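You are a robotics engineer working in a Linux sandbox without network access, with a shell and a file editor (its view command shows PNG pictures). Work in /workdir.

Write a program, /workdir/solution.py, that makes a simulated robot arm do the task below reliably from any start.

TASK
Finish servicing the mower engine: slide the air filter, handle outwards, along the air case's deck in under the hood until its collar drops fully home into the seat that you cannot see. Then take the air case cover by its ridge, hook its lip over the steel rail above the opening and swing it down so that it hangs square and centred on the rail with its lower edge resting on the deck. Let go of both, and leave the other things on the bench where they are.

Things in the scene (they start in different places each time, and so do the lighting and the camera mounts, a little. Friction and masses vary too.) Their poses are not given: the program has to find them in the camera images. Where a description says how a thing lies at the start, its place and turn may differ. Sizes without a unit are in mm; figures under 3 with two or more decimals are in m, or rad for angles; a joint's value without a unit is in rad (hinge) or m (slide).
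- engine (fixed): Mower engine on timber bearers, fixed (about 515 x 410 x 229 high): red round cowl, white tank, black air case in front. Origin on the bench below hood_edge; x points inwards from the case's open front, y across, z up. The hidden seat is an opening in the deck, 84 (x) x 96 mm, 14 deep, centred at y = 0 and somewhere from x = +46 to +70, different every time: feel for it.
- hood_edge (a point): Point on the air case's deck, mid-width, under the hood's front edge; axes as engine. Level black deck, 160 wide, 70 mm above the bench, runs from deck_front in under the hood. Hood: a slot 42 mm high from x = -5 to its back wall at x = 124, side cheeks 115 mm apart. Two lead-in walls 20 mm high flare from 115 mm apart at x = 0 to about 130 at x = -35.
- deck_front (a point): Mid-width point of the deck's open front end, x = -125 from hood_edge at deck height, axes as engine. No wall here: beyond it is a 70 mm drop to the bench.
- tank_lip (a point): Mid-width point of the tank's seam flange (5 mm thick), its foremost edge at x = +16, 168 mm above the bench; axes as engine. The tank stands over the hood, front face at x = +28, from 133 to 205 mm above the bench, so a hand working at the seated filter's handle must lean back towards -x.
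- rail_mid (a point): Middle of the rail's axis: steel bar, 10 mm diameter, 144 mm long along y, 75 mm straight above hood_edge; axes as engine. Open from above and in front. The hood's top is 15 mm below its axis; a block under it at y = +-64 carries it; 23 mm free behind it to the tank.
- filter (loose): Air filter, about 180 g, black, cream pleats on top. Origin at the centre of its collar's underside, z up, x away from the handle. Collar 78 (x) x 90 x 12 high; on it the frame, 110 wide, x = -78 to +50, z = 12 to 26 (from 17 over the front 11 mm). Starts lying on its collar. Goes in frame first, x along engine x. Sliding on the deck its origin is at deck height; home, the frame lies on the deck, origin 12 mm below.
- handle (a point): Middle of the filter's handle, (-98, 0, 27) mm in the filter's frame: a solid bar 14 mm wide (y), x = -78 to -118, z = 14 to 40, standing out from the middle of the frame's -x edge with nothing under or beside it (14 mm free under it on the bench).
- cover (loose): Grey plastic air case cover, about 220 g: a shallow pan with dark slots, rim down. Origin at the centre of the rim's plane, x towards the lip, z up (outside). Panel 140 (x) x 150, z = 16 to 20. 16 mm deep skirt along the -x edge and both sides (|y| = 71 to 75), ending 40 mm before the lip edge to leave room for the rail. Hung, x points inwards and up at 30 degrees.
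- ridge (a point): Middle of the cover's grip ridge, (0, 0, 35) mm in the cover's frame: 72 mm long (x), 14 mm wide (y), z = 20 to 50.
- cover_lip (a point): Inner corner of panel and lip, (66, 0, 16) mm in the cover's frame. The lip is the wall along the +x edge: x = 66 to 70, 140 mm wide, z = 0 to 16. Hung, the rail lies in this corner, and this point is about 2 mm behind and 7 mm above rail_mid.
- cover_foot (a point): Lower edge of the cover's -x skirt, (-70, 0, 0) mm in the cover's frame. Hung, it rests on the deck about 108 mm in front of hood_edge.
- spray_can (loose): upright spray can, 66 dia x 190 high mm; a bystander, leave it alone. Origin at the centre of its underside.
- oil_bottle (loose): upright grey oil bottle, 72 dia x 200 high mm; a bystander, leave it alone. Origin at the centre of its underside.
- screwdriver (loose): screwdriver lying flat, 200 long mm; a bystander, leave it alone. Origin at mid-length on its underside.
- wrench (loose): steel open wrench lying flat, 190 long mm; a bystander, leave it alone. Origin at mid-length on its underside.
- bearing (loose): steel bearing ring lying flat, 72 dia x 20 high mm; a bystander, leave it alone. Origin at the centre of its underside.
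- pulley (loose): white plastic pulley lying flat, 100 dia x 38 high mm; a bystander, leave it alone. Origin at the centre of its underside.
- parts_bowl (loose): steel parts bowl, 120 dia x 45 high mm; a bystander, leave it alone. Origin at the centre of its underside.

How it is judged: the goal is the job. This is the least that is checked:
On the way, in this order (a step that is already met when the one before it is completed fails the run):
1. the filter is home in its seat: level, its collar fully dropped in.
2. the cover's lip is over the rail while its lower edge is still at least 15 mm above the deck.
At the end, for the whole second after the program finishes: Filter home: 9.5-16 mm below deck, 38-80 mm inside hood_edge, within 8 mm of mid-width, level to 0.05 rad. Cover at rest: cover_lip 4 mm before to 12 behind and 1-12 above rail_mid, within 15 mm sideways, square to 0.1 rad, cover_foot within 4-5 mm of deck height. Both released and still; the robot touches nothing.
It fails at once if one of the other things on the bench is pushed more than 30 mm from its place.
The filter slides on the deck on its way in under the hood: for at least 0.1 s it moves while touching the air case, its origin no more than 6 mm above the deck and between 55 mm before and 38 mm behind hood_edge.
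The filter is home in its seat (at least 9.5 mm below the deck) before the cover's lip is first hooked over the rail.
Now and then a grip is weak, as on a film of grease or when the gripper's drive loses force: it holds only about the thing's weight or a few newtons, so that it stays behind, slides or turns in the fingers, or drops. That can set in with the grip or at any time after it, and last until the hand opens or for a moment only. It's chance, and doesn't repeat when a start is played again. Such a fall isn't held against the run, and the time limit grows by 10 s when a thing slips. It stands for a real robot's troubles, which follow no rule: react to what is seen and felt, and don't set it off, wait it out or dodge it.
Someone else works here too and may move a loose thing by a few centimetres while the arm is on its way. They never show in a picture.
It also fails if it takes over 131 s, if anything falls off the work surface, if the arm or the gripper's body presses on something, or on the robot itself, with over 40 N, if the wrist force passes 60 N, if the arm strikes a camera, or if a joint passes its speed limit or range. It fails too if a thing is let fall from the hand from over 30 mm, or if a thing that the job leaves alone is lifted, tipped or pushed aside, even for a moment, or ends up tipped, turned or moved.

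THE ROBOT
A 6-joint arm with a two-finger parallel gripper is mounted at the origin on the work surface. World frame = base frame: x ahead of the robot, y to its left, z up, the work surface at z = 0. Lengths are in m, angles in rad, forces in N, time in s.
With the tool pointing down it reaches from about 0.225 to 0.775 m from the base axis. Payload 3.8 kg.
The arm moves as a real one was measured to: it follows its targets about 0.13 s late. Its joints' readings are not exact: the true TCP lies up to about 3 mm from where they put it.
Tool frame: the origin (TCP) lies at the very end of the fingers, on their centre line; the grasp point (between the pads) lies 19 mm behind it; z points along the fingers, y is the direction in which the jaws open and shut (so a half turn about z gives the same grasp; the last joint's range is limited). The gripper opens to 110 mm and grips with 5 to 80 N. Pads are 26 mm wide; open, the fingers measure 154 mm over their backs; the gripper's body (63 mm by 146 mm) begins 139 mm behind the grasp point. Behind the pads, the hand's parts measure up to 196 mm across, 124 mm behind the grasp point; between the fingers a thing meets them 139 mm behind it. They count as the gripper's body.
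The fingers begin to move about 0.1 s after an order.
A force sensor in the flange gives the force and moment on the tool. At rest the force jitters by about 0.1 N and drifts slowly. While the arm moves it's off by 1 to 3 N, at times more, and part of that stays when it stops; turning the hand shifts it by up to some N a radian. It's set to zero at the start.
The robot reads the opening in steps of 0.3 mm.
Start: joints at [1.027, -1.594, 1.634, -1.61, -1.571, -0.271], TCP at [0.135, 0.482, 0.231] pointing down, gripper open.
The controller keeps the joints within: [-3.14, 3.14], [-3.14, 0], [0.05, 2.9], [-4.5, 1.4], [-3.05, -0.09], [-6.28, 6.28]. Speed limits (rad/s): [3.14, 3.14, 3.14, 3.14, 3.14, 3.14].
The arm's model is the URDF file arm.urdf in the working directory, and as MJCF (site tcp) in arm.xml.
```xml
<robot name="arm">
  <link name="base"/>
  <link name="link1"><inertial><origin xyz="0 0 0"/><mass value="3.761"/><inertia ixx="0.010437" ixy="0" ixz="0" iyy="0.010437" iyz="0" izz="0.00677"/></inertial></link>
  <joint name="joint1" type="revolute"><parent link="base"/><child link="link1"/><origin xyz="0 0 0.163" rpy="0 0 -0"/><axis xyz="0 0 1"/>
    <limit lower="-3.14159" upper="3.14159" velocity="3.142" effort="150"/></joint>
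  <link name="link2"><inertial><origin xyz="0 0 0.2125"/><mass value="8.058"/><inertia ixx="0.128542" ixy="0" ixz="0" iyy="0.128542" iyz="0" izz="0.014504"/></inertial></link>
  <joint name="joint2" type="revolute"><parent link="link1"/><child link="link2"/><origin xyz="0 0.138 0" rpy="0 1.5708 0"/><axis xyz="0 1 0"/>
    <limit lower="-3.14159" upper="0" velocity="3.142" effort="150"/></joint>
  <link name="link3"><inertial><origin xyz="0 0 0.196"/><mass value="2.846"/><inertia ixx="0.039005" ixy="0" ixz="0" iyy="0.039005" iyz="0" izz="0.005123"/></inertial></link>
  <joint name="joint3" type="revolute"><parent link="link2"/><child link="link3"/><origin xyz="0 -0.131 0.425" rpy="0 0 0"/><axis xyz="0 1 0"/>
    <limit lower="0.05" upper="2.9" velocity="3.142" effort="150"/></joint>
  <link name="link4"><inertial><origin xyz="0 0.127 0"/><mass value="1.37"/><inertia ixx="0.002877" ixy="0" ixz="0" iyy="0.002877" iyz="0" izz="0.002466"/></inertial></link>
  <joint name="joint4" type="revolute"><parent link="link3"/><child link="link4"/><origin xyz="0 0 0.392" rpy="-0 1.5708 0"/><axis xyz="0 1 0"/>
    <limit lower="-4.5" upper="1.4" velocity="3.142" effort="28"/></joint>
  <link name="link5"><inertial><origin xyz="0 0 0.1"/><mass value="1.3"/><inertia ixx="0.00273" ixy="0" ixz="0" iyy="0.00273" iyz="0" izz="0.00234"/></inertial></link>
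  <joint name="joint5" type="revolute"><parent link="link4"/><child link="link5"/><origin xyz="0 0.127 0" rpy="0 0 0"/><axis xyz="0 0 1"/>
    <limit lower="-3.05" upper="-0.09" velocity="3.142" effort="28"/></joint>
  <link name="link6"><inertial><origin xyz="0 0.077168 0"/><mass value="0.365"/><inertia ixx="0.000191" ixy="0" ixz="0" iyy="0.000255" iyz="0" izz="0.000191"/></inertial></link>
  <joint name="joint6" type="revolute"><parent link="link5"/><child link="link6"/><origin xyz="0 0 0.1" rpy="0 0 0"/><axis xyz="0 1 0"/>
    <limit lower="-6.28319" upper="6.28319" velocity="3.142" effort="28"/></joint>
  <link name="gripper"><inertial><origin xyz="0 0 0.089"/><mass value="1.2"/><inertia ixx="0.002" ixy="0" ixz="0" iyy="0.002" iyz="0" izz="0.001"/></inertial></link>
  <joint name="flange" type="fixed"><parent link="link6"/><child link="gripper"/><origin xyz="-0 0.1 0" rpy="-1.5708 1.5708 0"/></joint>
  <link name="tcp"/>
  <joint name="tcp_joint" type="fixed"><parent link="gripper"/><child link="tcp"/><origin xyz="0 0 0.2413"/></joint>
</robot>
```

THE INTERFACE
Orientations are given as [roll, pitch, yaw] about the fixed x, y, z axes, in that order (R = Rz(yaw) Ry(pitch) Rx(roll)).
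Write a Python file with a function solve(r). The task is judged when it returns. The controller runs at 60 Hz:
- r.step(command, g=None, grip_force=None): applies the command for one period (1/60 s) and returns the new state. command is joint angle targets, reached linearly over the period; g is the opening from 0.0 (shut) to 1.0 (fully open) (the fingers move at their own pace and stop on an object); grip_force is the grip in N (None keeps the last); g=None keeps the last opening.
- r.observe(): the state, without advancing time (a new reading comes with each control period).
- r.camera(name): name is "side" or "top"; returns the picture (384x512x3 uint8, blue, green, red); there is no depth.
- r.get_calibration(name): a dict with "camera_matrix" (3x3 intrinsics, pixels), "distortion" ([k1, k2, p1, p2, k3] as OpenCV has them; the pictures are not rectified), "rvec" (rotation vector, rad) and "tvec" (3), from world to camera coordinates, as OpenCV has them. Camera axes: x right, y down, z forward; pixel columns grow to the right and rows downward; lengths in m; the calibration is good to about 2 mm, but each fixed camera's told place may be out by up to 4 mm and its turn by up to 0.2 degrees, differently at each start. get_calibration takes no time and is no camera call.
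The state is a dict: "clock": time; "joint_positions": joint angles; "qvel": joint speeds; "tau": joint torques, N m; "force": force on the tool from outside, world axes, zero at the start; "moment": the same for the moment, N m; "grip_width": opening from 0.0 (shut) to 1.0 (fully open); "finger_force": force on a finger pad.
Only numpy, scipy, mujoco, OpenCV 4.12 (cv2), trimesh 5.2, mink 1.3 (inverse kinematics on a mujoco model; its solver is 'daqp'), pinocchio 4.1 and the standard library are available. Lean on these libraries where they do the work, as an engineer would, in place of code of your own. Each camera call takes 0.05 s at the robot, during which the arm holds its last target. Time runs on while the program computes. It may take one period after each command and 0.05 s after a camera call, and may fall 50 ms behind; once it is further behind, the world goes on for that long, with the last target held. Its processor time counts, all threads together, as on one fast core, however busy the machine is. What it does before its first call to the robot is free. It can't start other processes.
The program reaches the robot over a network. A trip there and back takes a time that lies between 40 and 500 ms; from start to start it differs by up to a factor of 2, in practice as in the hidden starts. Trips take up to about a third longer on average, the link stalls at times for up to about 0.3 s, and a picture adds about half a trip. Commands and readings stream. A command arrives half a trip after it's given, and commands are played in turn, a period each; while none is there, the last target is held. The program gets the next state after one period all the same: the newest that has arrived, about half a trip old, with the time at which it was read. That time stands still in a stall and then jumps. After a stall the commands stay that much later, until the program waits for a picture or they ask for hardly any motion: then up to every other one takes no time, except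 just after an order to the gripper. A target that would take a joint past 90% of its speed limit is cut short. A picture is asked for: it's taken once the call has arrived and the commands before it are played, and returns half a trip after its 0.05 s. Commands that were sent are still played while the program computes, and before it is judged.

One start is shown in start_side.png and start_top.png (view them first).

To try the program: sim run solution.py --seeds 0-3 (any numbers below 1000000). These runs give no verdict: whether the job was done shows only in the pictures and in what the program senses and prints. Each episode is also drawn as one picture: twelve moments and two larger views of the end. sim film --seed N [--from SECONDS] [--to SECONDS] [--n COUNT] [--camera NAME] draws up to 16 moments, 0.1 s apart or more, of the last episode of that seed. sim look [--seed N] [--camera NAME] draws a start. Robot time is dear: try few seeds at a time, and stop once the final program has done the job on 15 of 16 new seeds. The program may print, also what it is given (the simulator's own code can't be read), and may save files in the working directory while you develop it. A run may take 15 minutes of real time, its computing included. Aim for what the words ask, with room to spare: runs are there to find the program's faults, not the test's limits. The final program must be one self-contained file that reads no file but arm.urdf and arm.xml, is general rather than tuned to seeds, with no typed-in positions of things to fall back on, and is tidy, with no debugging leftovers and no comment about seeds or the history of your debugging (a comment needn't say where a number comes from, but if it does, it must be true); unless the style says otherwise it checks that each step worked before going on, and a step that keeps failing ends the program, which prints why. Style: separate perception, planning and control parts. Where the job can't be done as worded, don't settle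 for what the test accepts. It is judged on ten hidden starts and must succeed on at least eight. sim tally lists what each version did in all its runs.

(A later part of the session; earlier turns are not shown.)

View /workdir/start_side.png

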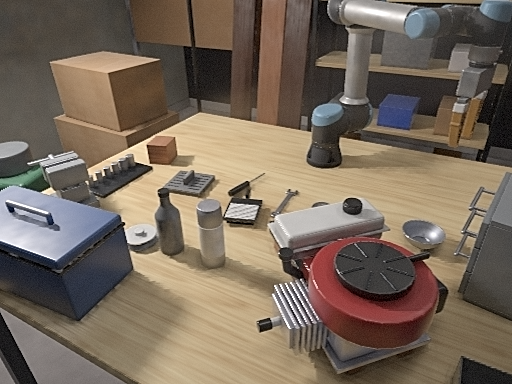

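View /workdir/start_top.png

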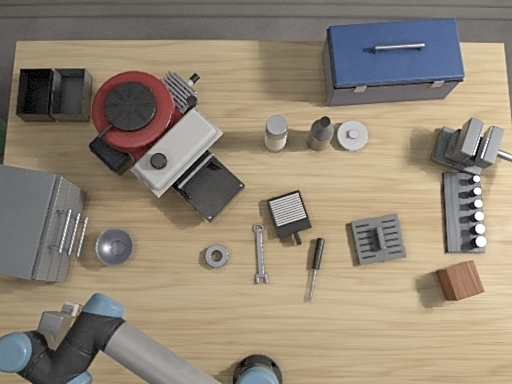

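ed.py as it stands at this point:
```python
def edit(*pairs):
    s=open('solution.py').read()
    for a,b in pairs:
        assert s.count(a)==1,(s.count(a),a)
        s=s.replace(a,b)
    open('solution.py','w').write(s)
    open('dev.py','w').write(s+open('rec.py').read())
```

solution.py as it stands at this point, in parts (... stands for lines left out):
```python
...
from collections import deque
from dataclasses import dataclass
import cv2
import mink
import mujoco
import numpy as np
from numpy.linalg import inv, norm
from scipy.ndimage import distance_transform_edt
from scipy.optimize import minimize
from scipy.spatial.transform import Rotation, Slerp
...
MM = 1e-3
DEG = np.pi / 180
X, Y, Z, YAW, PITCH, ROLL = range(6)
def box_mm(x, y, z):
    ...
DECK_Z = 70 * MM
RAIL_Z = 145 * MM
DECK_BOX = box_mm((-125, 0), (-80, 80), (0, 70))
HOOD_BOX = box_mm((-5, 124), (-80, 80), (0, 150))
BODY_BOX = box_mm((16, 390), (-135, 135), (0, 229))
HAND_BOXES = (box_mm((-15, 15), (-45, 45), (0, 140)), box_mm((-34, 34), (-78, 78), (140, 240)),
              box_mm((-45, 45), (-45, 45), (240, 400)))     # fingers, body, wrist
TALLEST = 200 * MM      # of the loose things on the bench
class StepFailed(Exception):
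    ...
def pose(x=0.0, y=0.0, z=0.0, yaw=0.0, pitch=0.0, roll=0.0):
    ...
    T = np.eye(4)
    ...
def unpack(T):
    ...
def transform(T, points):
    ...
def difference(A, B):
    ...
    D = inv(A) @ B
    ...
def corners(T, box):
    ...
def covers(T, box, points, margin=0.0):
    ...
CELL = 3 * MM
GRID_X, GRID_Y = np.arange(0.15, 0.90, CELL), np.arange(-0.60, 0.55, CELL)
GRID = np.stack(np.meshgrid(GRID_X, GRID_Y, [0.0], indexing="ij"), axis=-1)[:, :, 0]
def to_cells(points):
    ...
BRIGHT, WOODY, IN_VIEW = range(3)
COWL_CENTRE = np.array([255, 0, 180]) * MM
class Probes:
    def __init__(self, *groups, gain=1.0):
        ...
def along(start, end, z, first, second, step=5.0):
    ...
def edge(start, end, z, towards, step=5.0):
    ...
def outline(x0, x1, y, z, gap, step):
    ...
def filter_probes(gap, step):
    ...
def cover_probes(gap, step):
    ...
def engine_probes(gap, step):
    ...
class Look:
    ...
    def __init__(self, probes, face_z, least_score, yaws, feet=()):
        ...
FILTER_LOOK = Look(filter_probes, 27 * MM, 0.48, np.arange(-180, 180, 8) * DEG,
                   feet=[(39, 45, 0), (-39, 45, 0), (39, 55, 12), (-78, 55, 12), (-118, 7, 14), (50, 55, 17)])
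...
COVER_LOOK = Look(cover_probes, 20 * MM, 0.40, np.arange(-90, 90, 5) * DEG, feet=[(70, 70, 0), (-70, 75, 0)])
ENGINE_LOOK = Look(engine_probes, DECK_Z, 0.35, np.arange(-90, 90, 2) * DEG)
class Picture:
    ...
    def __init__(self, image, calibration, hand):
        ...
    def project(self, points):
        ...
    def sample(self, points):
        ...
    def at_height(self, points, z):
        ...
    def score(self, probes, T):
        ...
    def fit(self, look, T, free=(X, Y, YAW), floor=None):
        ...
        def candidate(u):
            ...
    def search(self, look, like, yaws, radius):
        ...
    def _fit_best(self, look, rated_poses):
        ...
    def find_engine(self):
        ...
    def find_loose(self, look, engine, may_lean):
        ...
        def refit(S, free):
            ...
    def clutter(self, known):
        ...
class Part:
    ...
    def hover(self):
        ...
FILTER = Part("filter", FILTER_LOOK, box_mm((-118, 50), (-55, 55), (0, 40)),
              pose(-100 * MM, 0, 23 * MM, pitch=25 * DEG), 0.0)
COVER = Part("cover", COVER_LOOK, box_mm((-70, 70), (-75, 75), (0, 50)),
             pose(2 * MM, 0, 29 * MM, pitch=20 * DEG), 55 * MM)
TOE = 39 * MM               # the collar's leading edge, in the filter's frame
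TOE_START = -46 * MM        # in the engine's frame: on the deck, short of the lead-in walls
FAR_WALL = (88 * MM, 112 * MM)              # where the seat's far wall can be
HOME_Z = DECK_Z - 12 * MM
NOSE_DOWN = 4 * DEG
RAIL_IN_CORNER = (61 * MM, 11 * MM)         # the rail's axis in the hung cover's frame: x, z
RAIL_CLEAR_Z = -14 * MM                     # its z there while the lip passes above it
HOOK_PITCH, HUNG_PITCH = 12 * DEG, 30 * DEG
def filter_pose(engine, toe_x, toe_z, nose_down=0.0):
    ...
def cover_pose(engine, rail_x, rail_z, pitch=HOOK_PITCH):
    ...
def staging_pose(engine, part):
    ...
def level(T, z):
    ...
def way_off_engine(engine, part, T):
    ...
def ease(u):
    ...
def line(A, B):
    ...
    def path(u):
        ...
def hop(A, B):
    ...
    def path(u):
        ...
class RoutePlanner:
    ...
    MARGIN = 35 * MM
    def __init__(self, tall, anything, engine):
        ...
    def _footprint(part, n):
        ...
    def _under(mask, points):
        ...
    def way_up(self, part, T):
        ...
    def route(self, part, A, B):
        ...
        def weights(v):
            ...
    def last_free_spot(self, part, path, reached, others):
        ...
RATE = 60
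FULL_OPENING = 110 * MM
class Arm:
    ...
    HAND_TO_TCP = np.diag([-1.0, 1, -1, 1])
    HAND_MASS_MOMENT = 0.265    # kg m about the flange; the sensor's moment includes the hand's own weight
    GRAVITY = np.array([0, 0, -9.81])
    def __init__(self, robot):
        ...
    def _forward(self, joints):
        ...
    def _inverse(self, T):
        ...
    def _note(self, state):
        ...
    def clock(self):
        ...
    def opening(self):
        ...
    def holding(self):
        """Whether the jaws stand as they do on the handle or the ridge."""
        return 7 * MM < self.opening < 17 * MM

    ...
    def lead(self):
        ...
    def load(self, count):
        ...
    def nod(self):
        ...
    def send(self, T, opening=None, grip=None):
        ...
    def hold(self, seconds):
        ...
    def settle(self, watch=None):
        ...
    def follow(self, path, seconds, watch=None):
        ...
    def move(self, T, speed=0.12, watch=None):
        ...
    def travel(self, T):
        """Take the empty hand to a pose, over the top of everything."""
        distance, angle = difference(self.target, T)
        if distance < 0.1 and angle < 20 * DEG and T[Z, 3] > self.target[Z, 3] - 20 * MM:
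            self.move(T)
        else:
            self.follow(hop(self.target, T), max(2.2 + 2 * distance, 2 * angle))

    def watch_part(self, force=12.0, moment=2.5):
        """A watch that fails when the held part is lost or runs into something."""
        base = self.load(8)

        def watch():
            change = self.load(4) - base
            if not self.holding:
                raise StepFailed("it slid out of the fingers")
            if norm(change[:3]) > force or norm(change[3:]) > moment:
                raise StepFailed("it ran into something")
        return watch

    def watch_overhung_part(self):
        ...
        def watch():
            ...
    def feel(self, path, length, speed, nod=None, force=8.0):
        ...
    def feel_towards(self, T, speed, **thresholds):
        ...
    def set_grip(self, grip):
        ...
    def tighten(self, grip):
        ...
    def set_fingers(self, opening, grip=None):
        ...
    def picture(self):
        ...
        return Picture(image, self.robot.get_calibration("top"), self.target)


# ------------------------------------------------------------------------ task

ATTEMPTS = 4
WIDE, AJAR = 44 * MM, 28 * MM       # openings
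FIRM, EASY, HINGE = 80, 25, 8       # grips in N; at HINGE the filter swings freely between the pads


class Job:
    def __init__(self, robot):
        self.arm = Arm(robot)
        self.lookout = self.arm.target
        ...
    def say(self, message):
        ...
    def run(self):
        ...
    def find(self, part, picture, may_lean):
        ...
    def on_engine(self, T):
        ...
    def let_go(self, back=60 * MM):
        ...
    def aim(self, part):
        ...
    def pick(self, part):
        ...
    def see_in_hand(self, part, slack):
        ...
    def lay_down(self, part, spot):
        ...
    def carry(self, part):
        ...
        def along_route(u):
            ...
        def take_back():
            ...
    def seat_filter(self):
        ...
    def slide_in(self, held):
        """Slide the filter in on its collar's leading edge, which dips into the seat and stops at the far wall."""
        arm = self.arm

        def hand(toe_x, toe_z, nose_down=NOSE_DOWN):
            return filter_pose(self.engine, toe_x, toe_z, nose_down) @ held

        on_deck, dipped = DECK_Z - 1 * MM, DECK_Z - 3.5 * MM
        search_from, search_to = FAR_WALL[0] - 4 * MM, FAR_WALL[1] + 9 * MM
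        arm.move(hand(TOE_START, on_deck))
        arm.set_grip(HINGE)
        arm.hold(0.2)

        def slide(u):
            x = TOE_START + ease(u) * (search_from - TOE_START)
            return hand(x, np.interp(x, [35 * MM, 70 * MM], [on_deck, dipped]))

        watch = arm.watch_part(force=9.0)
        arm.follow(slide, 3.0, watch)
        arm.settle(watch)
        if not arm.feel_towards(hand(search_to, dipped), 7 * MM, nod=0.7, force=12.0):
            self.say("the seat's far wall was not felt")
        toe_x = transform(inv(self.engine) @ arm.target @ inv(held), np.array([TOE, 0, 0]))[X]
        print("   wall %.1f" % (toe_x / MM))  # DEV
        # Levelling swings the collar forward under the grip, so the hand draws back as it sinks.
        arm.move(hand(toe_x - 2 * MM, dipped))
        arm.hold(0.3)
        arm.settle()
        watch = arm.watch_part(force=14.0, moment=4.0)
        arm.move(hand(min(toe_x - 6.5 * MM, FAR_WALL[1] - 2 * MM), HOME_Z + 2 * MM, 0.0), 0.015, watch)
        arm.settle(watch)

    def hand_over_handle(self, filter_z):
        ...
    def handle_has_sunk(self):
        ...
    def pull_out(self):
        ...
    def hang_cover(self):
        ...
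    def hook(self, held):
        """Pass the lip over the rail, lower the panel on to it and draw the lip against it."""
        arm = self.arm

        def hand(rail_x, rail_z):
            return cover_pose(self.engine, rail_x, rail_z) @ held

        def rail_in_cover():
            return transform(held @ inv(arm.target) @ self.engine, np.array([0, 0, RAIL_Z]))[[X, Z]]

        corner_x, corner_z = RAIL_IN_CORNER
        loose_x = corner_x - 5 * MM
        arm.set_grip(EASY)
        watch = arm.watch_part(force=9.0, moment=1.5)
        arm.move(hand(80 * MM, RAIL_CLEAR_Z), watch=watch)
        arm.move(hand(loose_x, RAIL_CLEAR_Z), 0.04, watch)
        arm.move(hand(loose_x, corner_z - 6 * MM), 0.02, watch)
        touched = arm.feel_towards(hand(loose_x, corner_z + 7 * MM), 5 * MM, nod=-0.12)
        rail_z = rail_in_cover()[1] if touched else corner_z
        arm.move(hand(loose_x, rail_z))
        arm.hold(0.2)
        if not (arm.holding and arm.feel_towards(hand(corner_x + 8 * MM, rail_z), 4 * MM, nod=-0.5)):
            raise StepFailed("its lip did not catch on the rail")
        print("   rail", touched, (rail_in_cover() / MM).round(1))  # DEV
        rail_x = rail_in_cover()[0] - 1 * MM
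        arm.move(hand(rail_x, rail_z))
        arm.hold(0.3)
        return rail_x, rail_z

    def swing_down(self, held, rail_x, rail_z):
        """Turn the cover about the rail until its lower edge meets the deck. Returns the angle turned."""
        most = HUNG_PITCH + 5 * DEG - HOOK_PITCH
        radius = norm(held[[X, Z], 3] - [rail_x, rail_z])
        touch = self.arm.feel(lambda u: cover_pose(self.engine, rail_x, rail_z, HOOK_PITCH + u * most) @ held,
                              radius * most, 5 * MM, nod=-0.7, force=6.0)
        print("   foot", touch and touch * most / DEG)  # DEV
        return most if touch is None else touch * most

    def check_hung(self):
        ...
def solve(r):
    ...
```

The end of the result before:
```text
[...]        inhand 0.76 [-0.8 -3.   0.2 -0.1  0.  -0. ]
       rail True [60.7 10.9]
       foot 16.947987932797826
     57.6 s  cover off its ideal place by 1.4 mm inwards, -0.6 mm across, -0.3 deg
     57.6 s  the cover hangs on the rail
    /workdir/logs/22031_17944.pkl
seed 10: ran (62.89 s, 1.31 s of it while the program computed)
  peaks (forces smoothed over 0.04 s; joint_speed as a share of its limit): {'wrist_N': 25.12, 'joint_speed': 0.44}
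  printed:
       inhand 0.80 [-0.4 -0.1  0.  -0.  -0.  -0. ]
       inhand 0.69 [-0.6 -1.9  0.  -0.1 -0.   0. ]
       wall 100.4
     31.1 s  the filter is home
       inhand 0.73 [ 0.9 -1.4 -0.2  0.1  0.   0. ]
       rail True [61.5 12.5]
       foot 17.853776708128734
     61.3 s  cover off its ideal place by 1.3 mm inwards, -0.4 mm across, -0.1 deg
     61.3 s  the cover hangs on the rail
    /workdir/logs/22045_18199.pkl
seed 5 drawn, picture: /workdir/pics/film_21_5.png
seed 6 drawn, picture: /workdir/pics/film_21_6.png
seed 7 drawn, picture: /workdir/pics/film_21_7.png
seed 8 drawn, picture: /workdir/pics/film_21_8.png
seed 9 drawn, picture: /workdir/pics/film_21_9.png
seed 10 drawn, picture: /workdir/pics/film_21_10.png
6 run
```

```bash
cd /workdir; python pl.py logs/21943_16431.pkl 16 62 a.png; python pl.py logs/21944_16433.pkl 5 66 b.png; sim film --seed 8 --camera foo; sim film --seed 8 --camera top --from 17 --to 62 --n 12
```

View /workdir/a.png

View /workdir/b.png

```text
picture: /workdir/pics/part_0_8.png
refused: cameras: side, top
```

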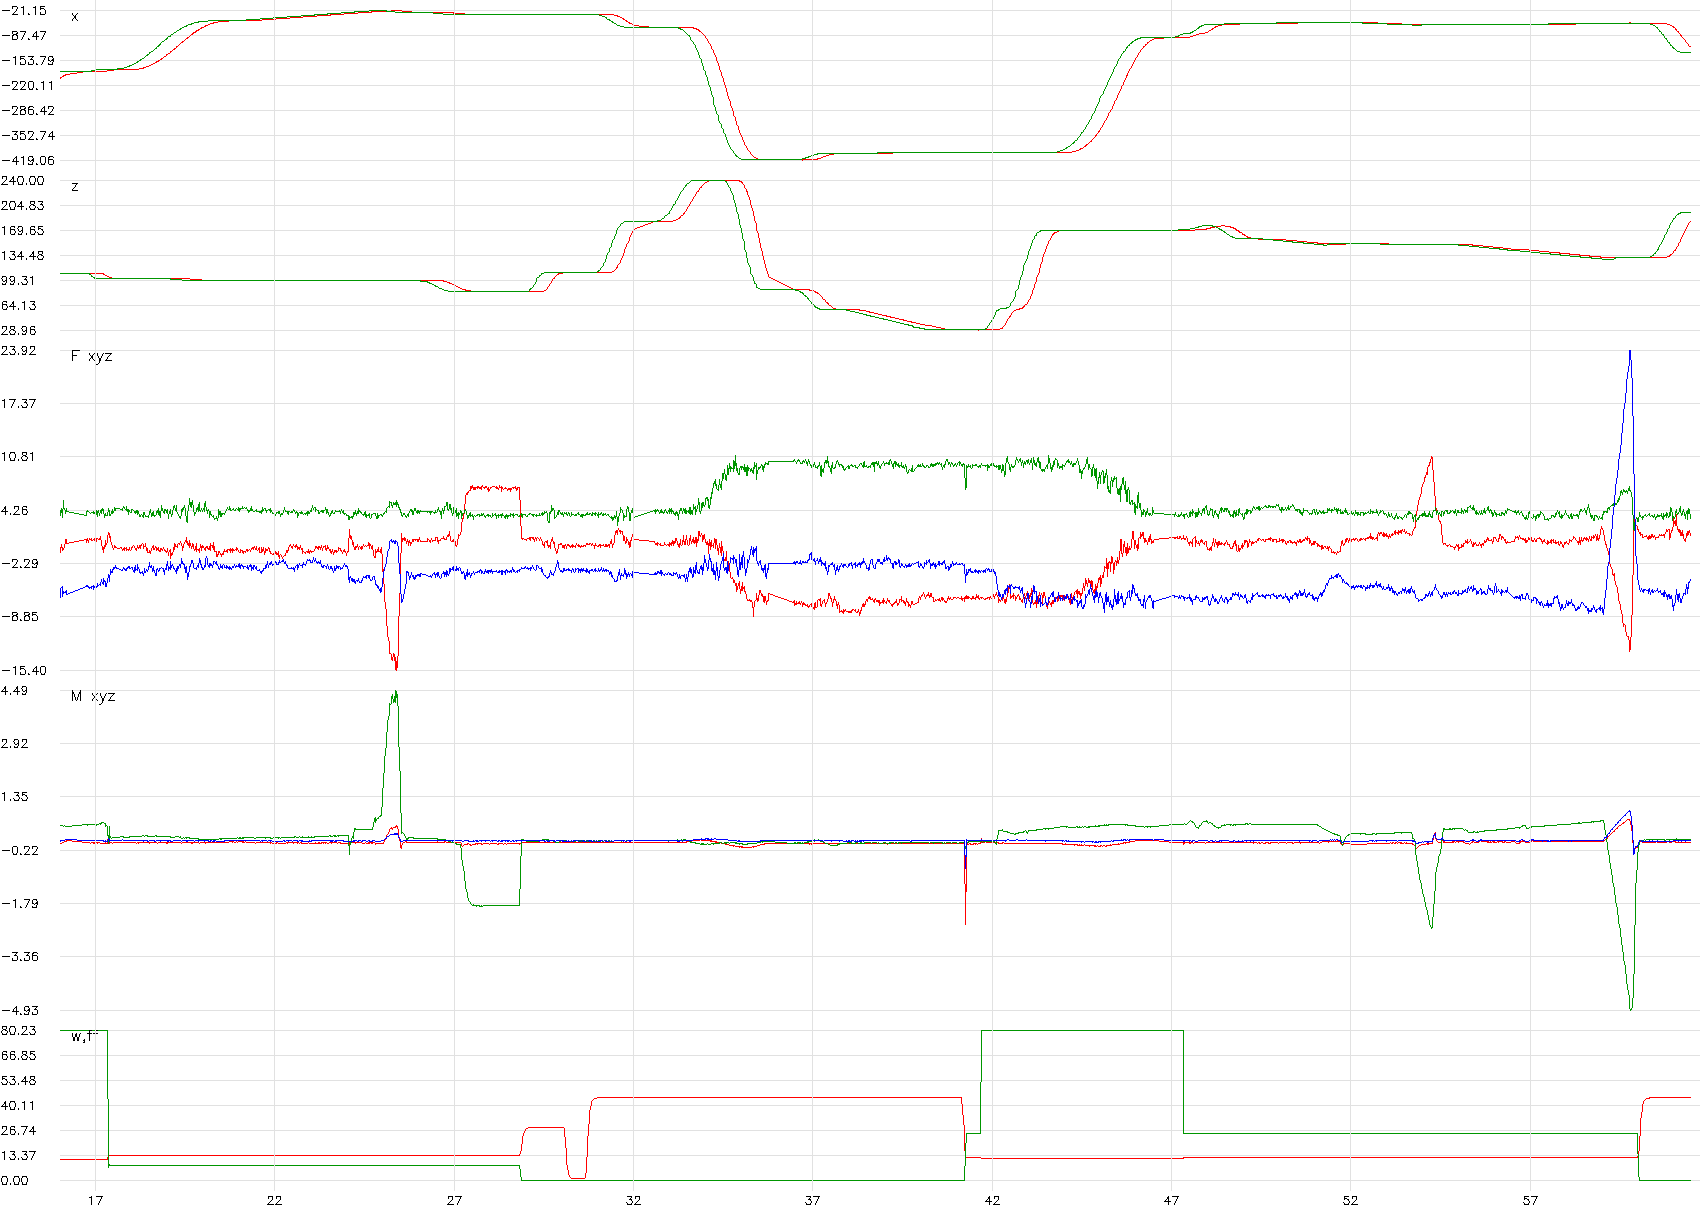

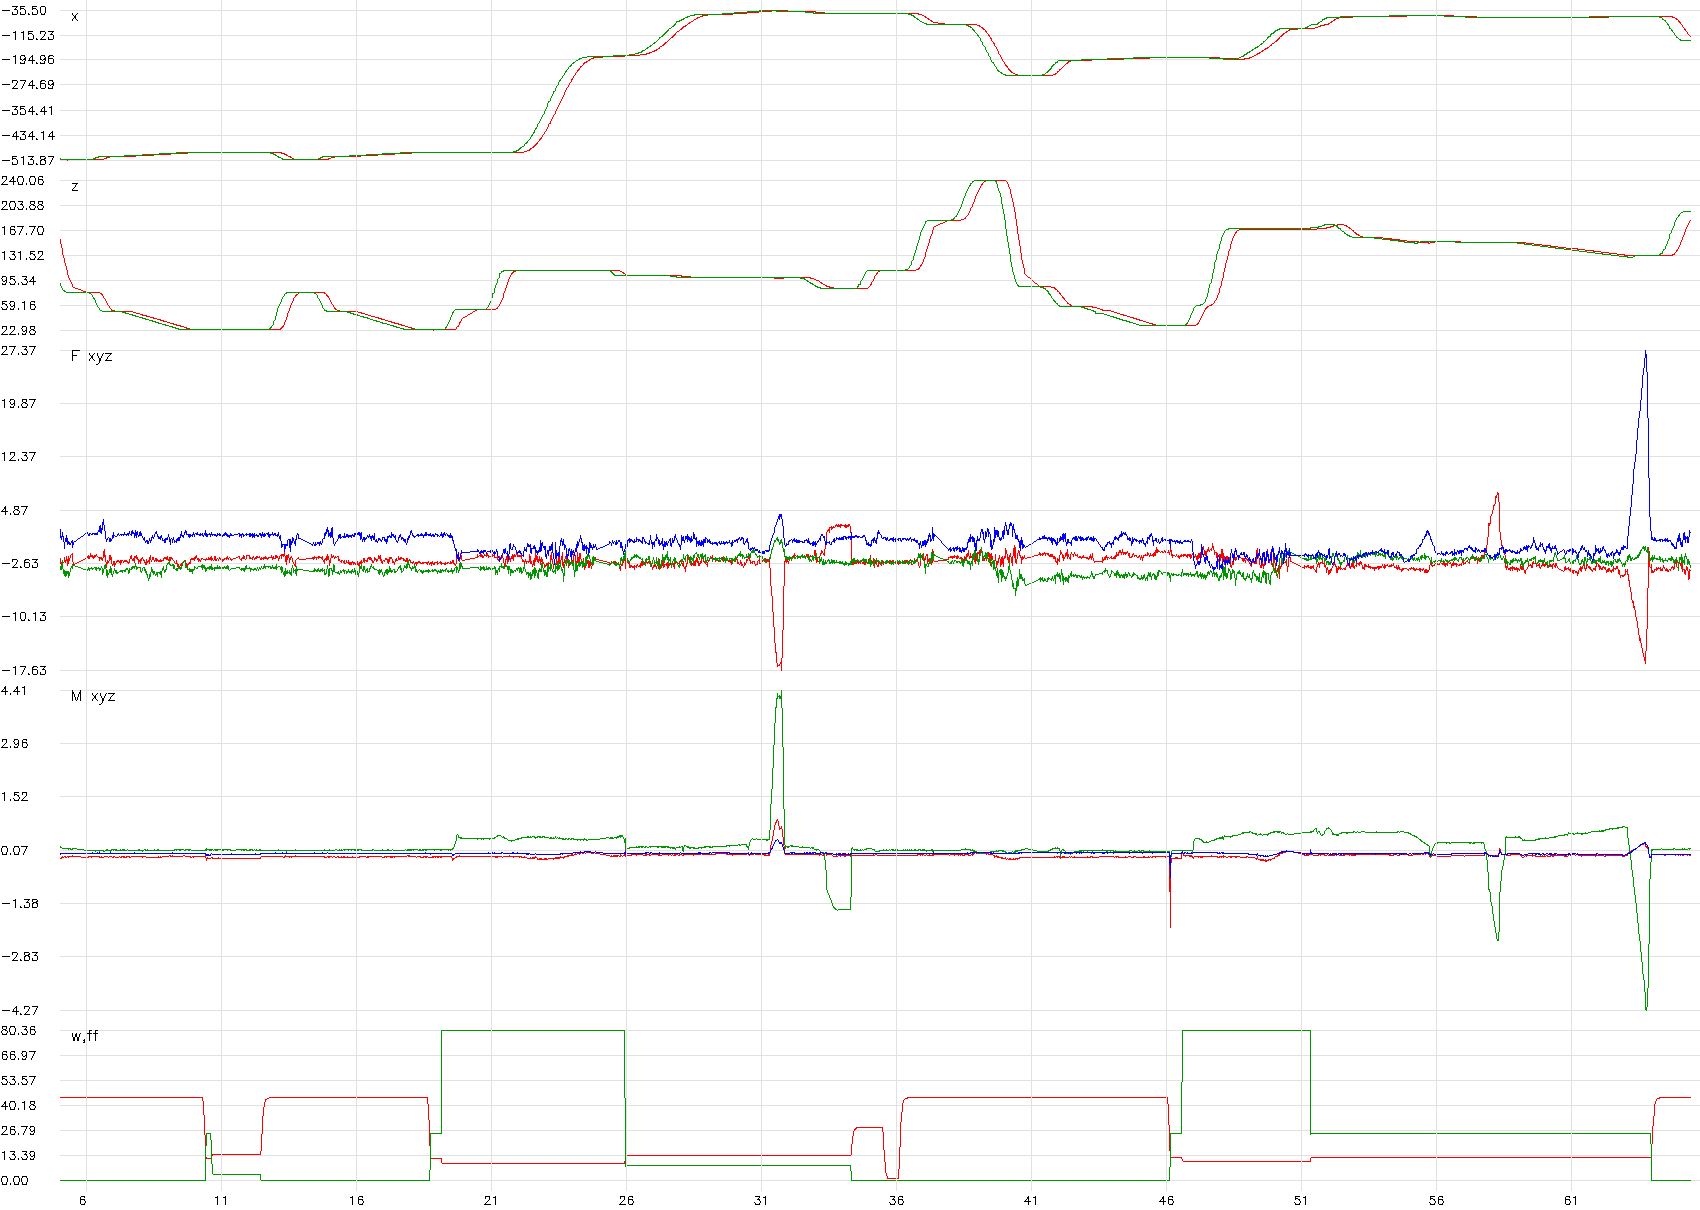

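```bash
cd /workdir; python - <<'E'
from ed import edit
edit(
("return 7 * MM < self.opening","return 5 * MM < self.opening"),
("force=12.0, moment=2.5):","force=20.0, moment=1.5):"),
("arm.watch_part(force=9.0)\n","arm.watch_part(force=9.0, moment=2.5)\n"),
("arm.watch_part(force=9.0, moment=1.5)","arm.watch_part(force=9.0)"),
("toe_x - 6.5 * MM","toe_x - 4 * MM"),
("arm.move(hand(toe_x - 2 * MM, dipped))","arm.move(hand(toe_x - 1 * MM, dipped))"),
("        touch = self.arm.feel(lambda u: cover","        self.arm.set_grip(HINGE)\n        touch = self.arm.feel(lambda u: cover"),
("nod=-0.7, force=6.0","nod=-0.6, force=6.0"),
("at HINGE the filter swings freely","at HINGE a part swings freely"),
)
E
cat > inj.py <<'E'

_done=set()
_send,_route,_see,_hung,_sunk,_slide=Arm.send,RoutePlanner.route,Job.see_in_hand,Job.check_hung,Job.handle_has_sunk,Job.slide_in
_ov={}
def send(self,T,opening=None,grip=None):
    if opening is not None: self._g=opening
    if grip is not None: self._f=grip
    if _ov.get('weak'):
        if opening: _ov['weak']=False
        else: grip=5
    if _ov.get('drop',0)>0:
        _ov['drop']-=1
        opening=.024 if _ov['drop'] else self._g
    _send(self,T,opening,grip)
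Arm.send=send
def fire(key):
    if key in _done: return
    _done.add(key);print('   INJECT',key)
    if SC[key][0]=='weak':_ov['weak']=True
    else:_ov['drop']=25
def route(self,part,A,B):
    p,l=_route(self,part,A,B)
    def q(v):
        if part.name in SC and SC[part.name][0] in('weak','drop') and v>=SC[part.name][1]: fire(part.name)
        return p(v)
    return q,l
RoutePlanner.route=route
def hung(self):
    _hung(self)
    if SC.get('cover',[0])[0]=='redo' and 'redo' not in _done: _done.add('redo');raise StepFailed('INJECT redo')
Job.check_hung=hung
def slide(self,held):
    if SC.get('filter',[0])[0]=='jam' and 'jam' not in _done:
        _done.add('jam');a=self.arm
        a.move(filter_pose(self.engine,TOE_START,DECK_Z-.001,NOSE_DOWN)@held);a.set_grip(8)
        a.move(filter_pose(self.engine,.07,DECK_Z-.003,NOSE_DOWN)@held,.05);a.settle();raise StepFailed('INJECT jam')
    _slide(self,held)
Job.slide_in=slide
def sunk(self):
    r=_sunk(self)
    if r and SC.get('measure'):
        a=self.arm;H=a.target
        a.move(pose(*(.004*self.engine[:3,0]))@H);a.feel_towards(pose(z=-.012)@a.target,.003,force=2.5);z1=a.target[2,3];a.move(H)
        B=pose(*(-.045*self.engine[:3,0]))@H;a.move(B);a.move(pose(z=-.026)@B);a.feel_towards(pose(z=-.014)@a.target,.003,force=2.5)
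        print('   handle top above deck %.1f (28 when home), deck at tcp z %.1f'%((z1-a.target[2,3])*1e3,a.target[2,3]*1e3));a.move(B);a.move(H)
    return r
Job.handle_has_sunk=sunk
_find=Job.find
def find(self,part,pic,may_lean):
    _find(self,part,pic,may_lean)
    if may_lean: print('   found',(unpack(inv(self.engine)@self.places[part])*[1e3,1e3,1e3,57,57,57]).round())
Job.find=find
E
mk(){ (cat solution.py; echo "SC=$2"; cat inj.py rec.py) > $1; }; declare -f mk > mk.sh
mk ia.py "dict(filter=('weak',.3),cover=('redo',))"; mk ib.py "dict(filter=('jam',),cover=('drop',.999),measure=1)"
sim run ia.py --seeds 1,7 2>&1; sim run ib.py --seeds 5-6
```

```text
seed 1: ran (114.82 s, 2.3 s of it while the program computed)
  peaks (forces smoothed over 0.04 s; joint_speed as a share of its limit): {'wrist_N': 15.88, 'joint_speed': 0.48}
  printed:
       inhand 0.76 [ 0.2 11.4 -0.  -0.3 -0.   0. ]
       INJECT filter
     23.1 s  filter, attempt 1: it turned in the fingers
     24.0 s  the filter has moved by 13 mm
       inhand 0.78 [ 1.3  8.6  0.  -0.4 -0.  -0. ]
       inhand 0.74 [ 4.6  7.   0.  -0.2 -0.  -0. ]
       wall 100.2
     49.5 s  the filter is home
     52.9 s  the cover has moved by 15 mm
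       inhand 0.69 [ 6.4  7.1 -1.4  0.1  0.   0. ]
       rail True [60.7 12.4]
       foot 17.64507316330151
     79.1 s  cover off its ideal place by 0.8 mm inwards, 0.3 mm across, -0.1 deg
     79.1 s  cover, attempt 1: INJECT redo
       found [-47.  -0. 104.  -0.  28.  -1.]
       inhand 0.70 [ 2.4  7.1 -0.5  0.1  0.   0. ]
       rail True [60.6 15.1]
       foot 15.401018848707535
    113.2 s  cover off its ideal place by 0.8 mm inwards, 0.5 mm across, -0.1 deg
    113.2 s  the cover hangs on the rail
    /workdir/logs/22277_23175.pkl
seed 7: stopped at 131.01 s: out of time (131.01 s, 3.28 s of it while the program computed)
  peaks (forces smoothed over 0.04 s; joint_speed as a share of its limit): {'wrist_N': 55.66, 'joint_speed': 0.54}
  printed:
       inhand 0.79 [-0.5  0.5 -0.   0.3 -0.  -0. ]
       INJECT filter
     22.8 s  filter, attempt 1: it turned in the fingers
       inhand 0.82 [-0.5  0.3 -0.   0.1 -0.  -0. ]
       inhand 0.75 [-2.9 -1.4  0.   0.2 -0.  -0. ]
       wall 95.2
     47.0 s  the filter is home
     50.4 s  the cover has moved by 62 mm
       inhand 0.76 [-2.4 -1.1  0.5  0.1  0.   0. ]
       rail True [62.  11.8]
       foot 18.619103501046364
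     76.7 s  cover off its ideal place by 0.0 mm inwards, -0.1 mm across, -0.1 deg
     76.7 s  cover, attempt 1: INJECT redo
       found [-49.  -0.  70.  -0.  -0.   0.]
     88.4 s  cover, attempt 2: the fingers did not close on its grip
       found [-48.  -0.  70.   0.  -0.   0.]
    100.5 s  cover, attempt 3: the fingers did not close on its grip
       found [-46.  -1. 105.  -0.  29.   1.]
       inhand 0.77 [ 2.3 -0.8 -0.5  0.4  0.   0.1]
       rail True [61.5 15.6]
    /workdir/logs/22311_23174.pkl
seed 1 drawn, picture: /workdir/pics/film_23_1.png
seed 7 drawn, picture: /workdir/pics/film_23_7.png
2 run
seed 5: stopped at 131.01 s: out of time (131.01 s, 1.49 s of it while the program computed)
  peaks (forces smoothed over 0.04 s; joint_speed as a share of its limit): {'wrist_N': 17.07, 'joint_speed': 0.43}
  printed:
       inhand 0.88 [-0.5 -0.9  0.   0.1 -0.   0. ]
       inhand 0.74 [-1.3  0.8  0.  -0.1 -0.   0. ]
     17.6 s  filter, on the deck: INJECT jam
     28.0 s  filter, attempt 1: it did not drop into its seat
       inhand 0.74 [-0.4  0.7  0.  -0.1 -0.   0. ]
       inhand 0.74 [-0.2  0.6 -0.  -0.4 -0.  -0. ]
       wall 90.5
       handle top above deck 28.2 (28 when home), deck at tcp z 74.9
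     59.5 s  the filter is home
     70.7 s  cover, attempt 1: the grip is weak
       INJECT cover
     83.8 s  cover, attempt 2: it slid out of the fingers
       found [-93.   3.  89.   0.  13.   2.]
    106.5 s  cover, attempt 3: it ran into something
       inhand 0.74 [-0.1  0.1  0.   0.3  0.   0.1]
       rail True [59.7 11.7]
       foot 20.902060760054248
    /workdir/logs/22623_25833.pkl
seed 6: ran (119.61 s, 1.78 s of it while the program computed)
  peaks (forces smoothed over 0.04 s; joint_speed as a share of its limit): {'wrist_N': 17.28, 'joint_speed': 0.55}
  printed:
       inhand 0.76 [-0.4 -0.5  0.   0.6 -0.   0. ]
       inhand 0.73 [-3.   0.3  0.   0.4 -0.   0. ]
     19.7 s  filter, on the deck: INJECT jam
     30.8 s  filter, attempt 1: it did not drop into its seat
       inhand 0.73 [-0.4 -0.   0.   0.3 -0.   0. ]
       inhand 0.73 [-0.4  0.1  0.   0.3 -0.   0. ]
       wall 111.5
       handle top above deck 28.6 (28 when home), deck at tcp z 75.0
     66.0 s  the filter is home
       INJECT cover
     80.7 s  cover, attempt 1: it slid out of the fingers
       found [-166.   14.   35.   -5.   30.   -0.]
       inhand 0.77 [ 1.9 -0.2 -0.4  0.3  0.   0.1]
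       rail True [62.6 13.8]
       foot 17.54071919199726
    118.1 s  cover off its ideal place by -0.1 mm inwards, -1.0 mm across, -0.2 deg
    118.1 s  the cover hangs on the rail
    /workdir/logs/22586_25835.pkl
seed 5 drawn, picture: /workdir/pics/film_25_5.png
seed 6 drawn, picture: /workdir/pics/film_25_6.png
2 run
```

```bash
cd /workdir; sim film --seed 7 --camera top --from 12 --to 23 --n 12; sim film --seed 5 --camera top --from 81 --to 112 --n 12; python pl.py logs/22623_25833.pkl 92 108 a.png
```

```text
picture: /workdir/pics/part_1_7.png
picture: /workdir/pics/part_2_5.png
Traceback (most recent call last):
  File "/workdir/pl.py", line 4, in <module>
    d=pickle.load(open(sys.argv[1],'rb'));L=d['log']
                  ~~~~^^^^^^^^^^^^^^^^^^
FileNotFoundError: [Errno 2] No such file or directory: 'logs/22623_25833.pkl'
```

View /workdir/pics/part_1_7.png

View /workdir/pics/part_2_5.png

```bash
cd /workdir; ls -la logs | tail -8
```

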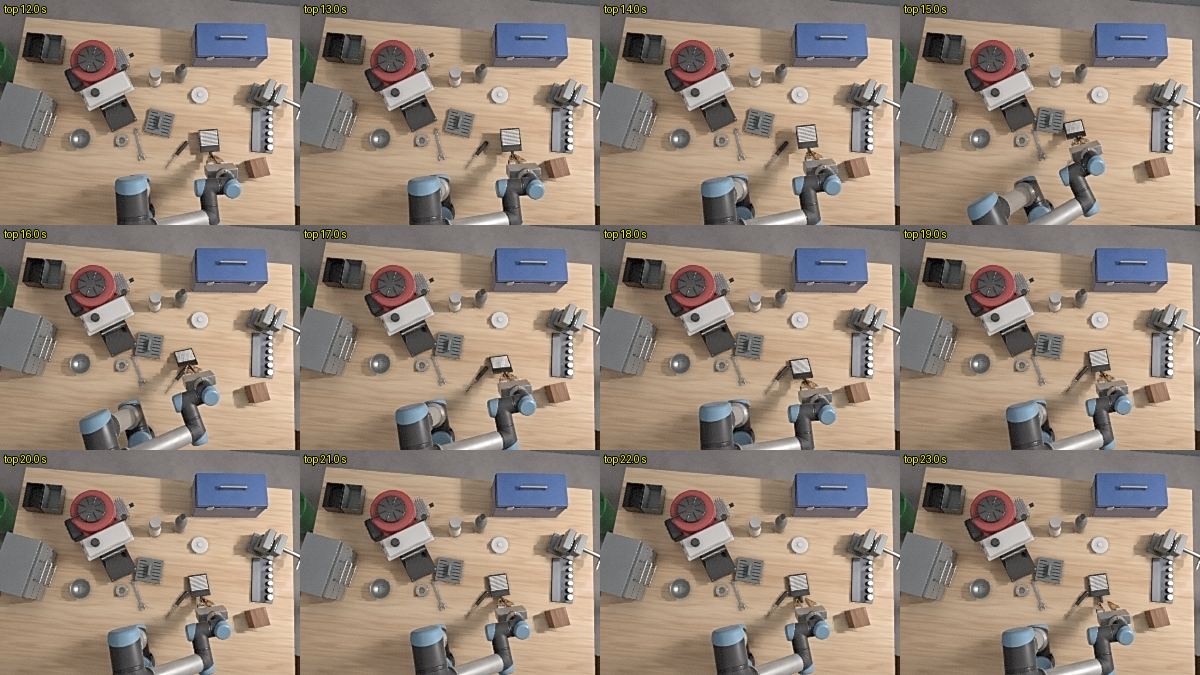

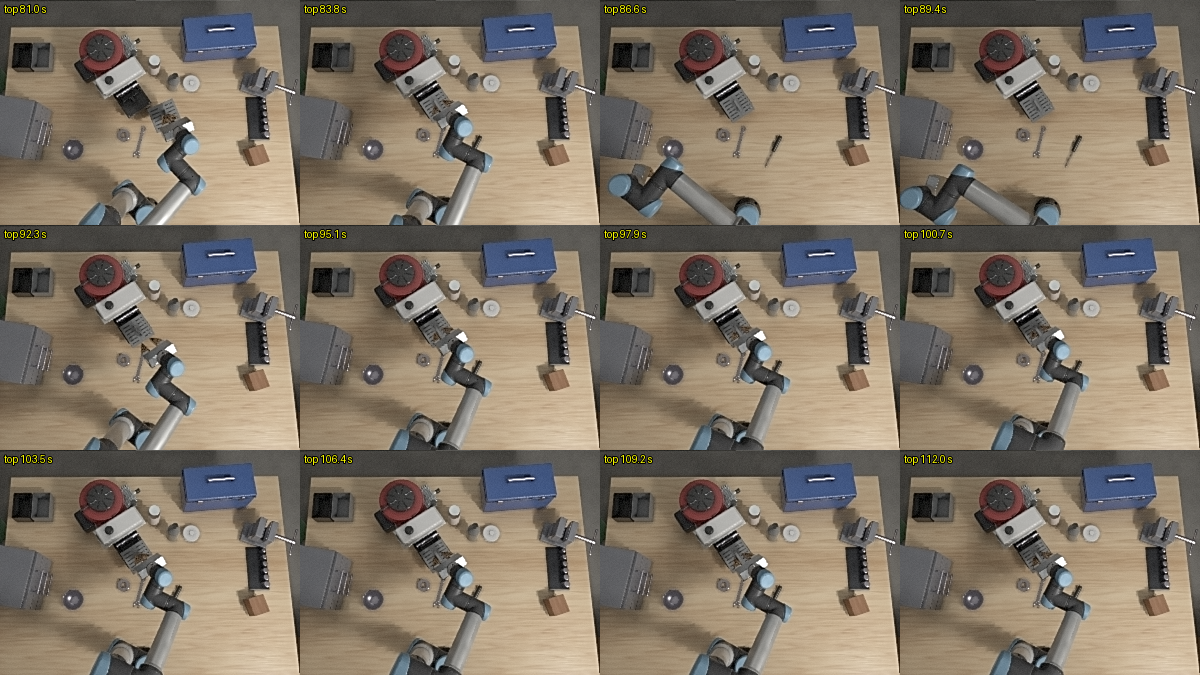

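```text
-rw-r--r-- 1 agent agent  6142200 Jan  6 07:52 21933_16427.pkl
-rw-r--r-- 1 agent agent  6266354 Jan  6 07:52 21942_16430.pkl
-rw-r--r-- 1 agent agent  6918938 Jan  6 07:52 21943_16431.pkl
-rw-r--r-- 1 agent agent  7032742 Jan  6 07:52 21944_16433.pkl
-rw-r--r-- 1 agent agent  6814136 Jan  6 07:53 22031_17944.pkl
-rw-r--r-- 1 agent agent  6302707 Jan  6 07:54 22045_18199.pkl
-rw-r--r-- 1 agent agent 12365135 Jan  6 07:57 22277_23175.pkl
-rw-r--r-- 1 agent agent 11364698 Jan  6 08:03 22586_25835.pkl
```

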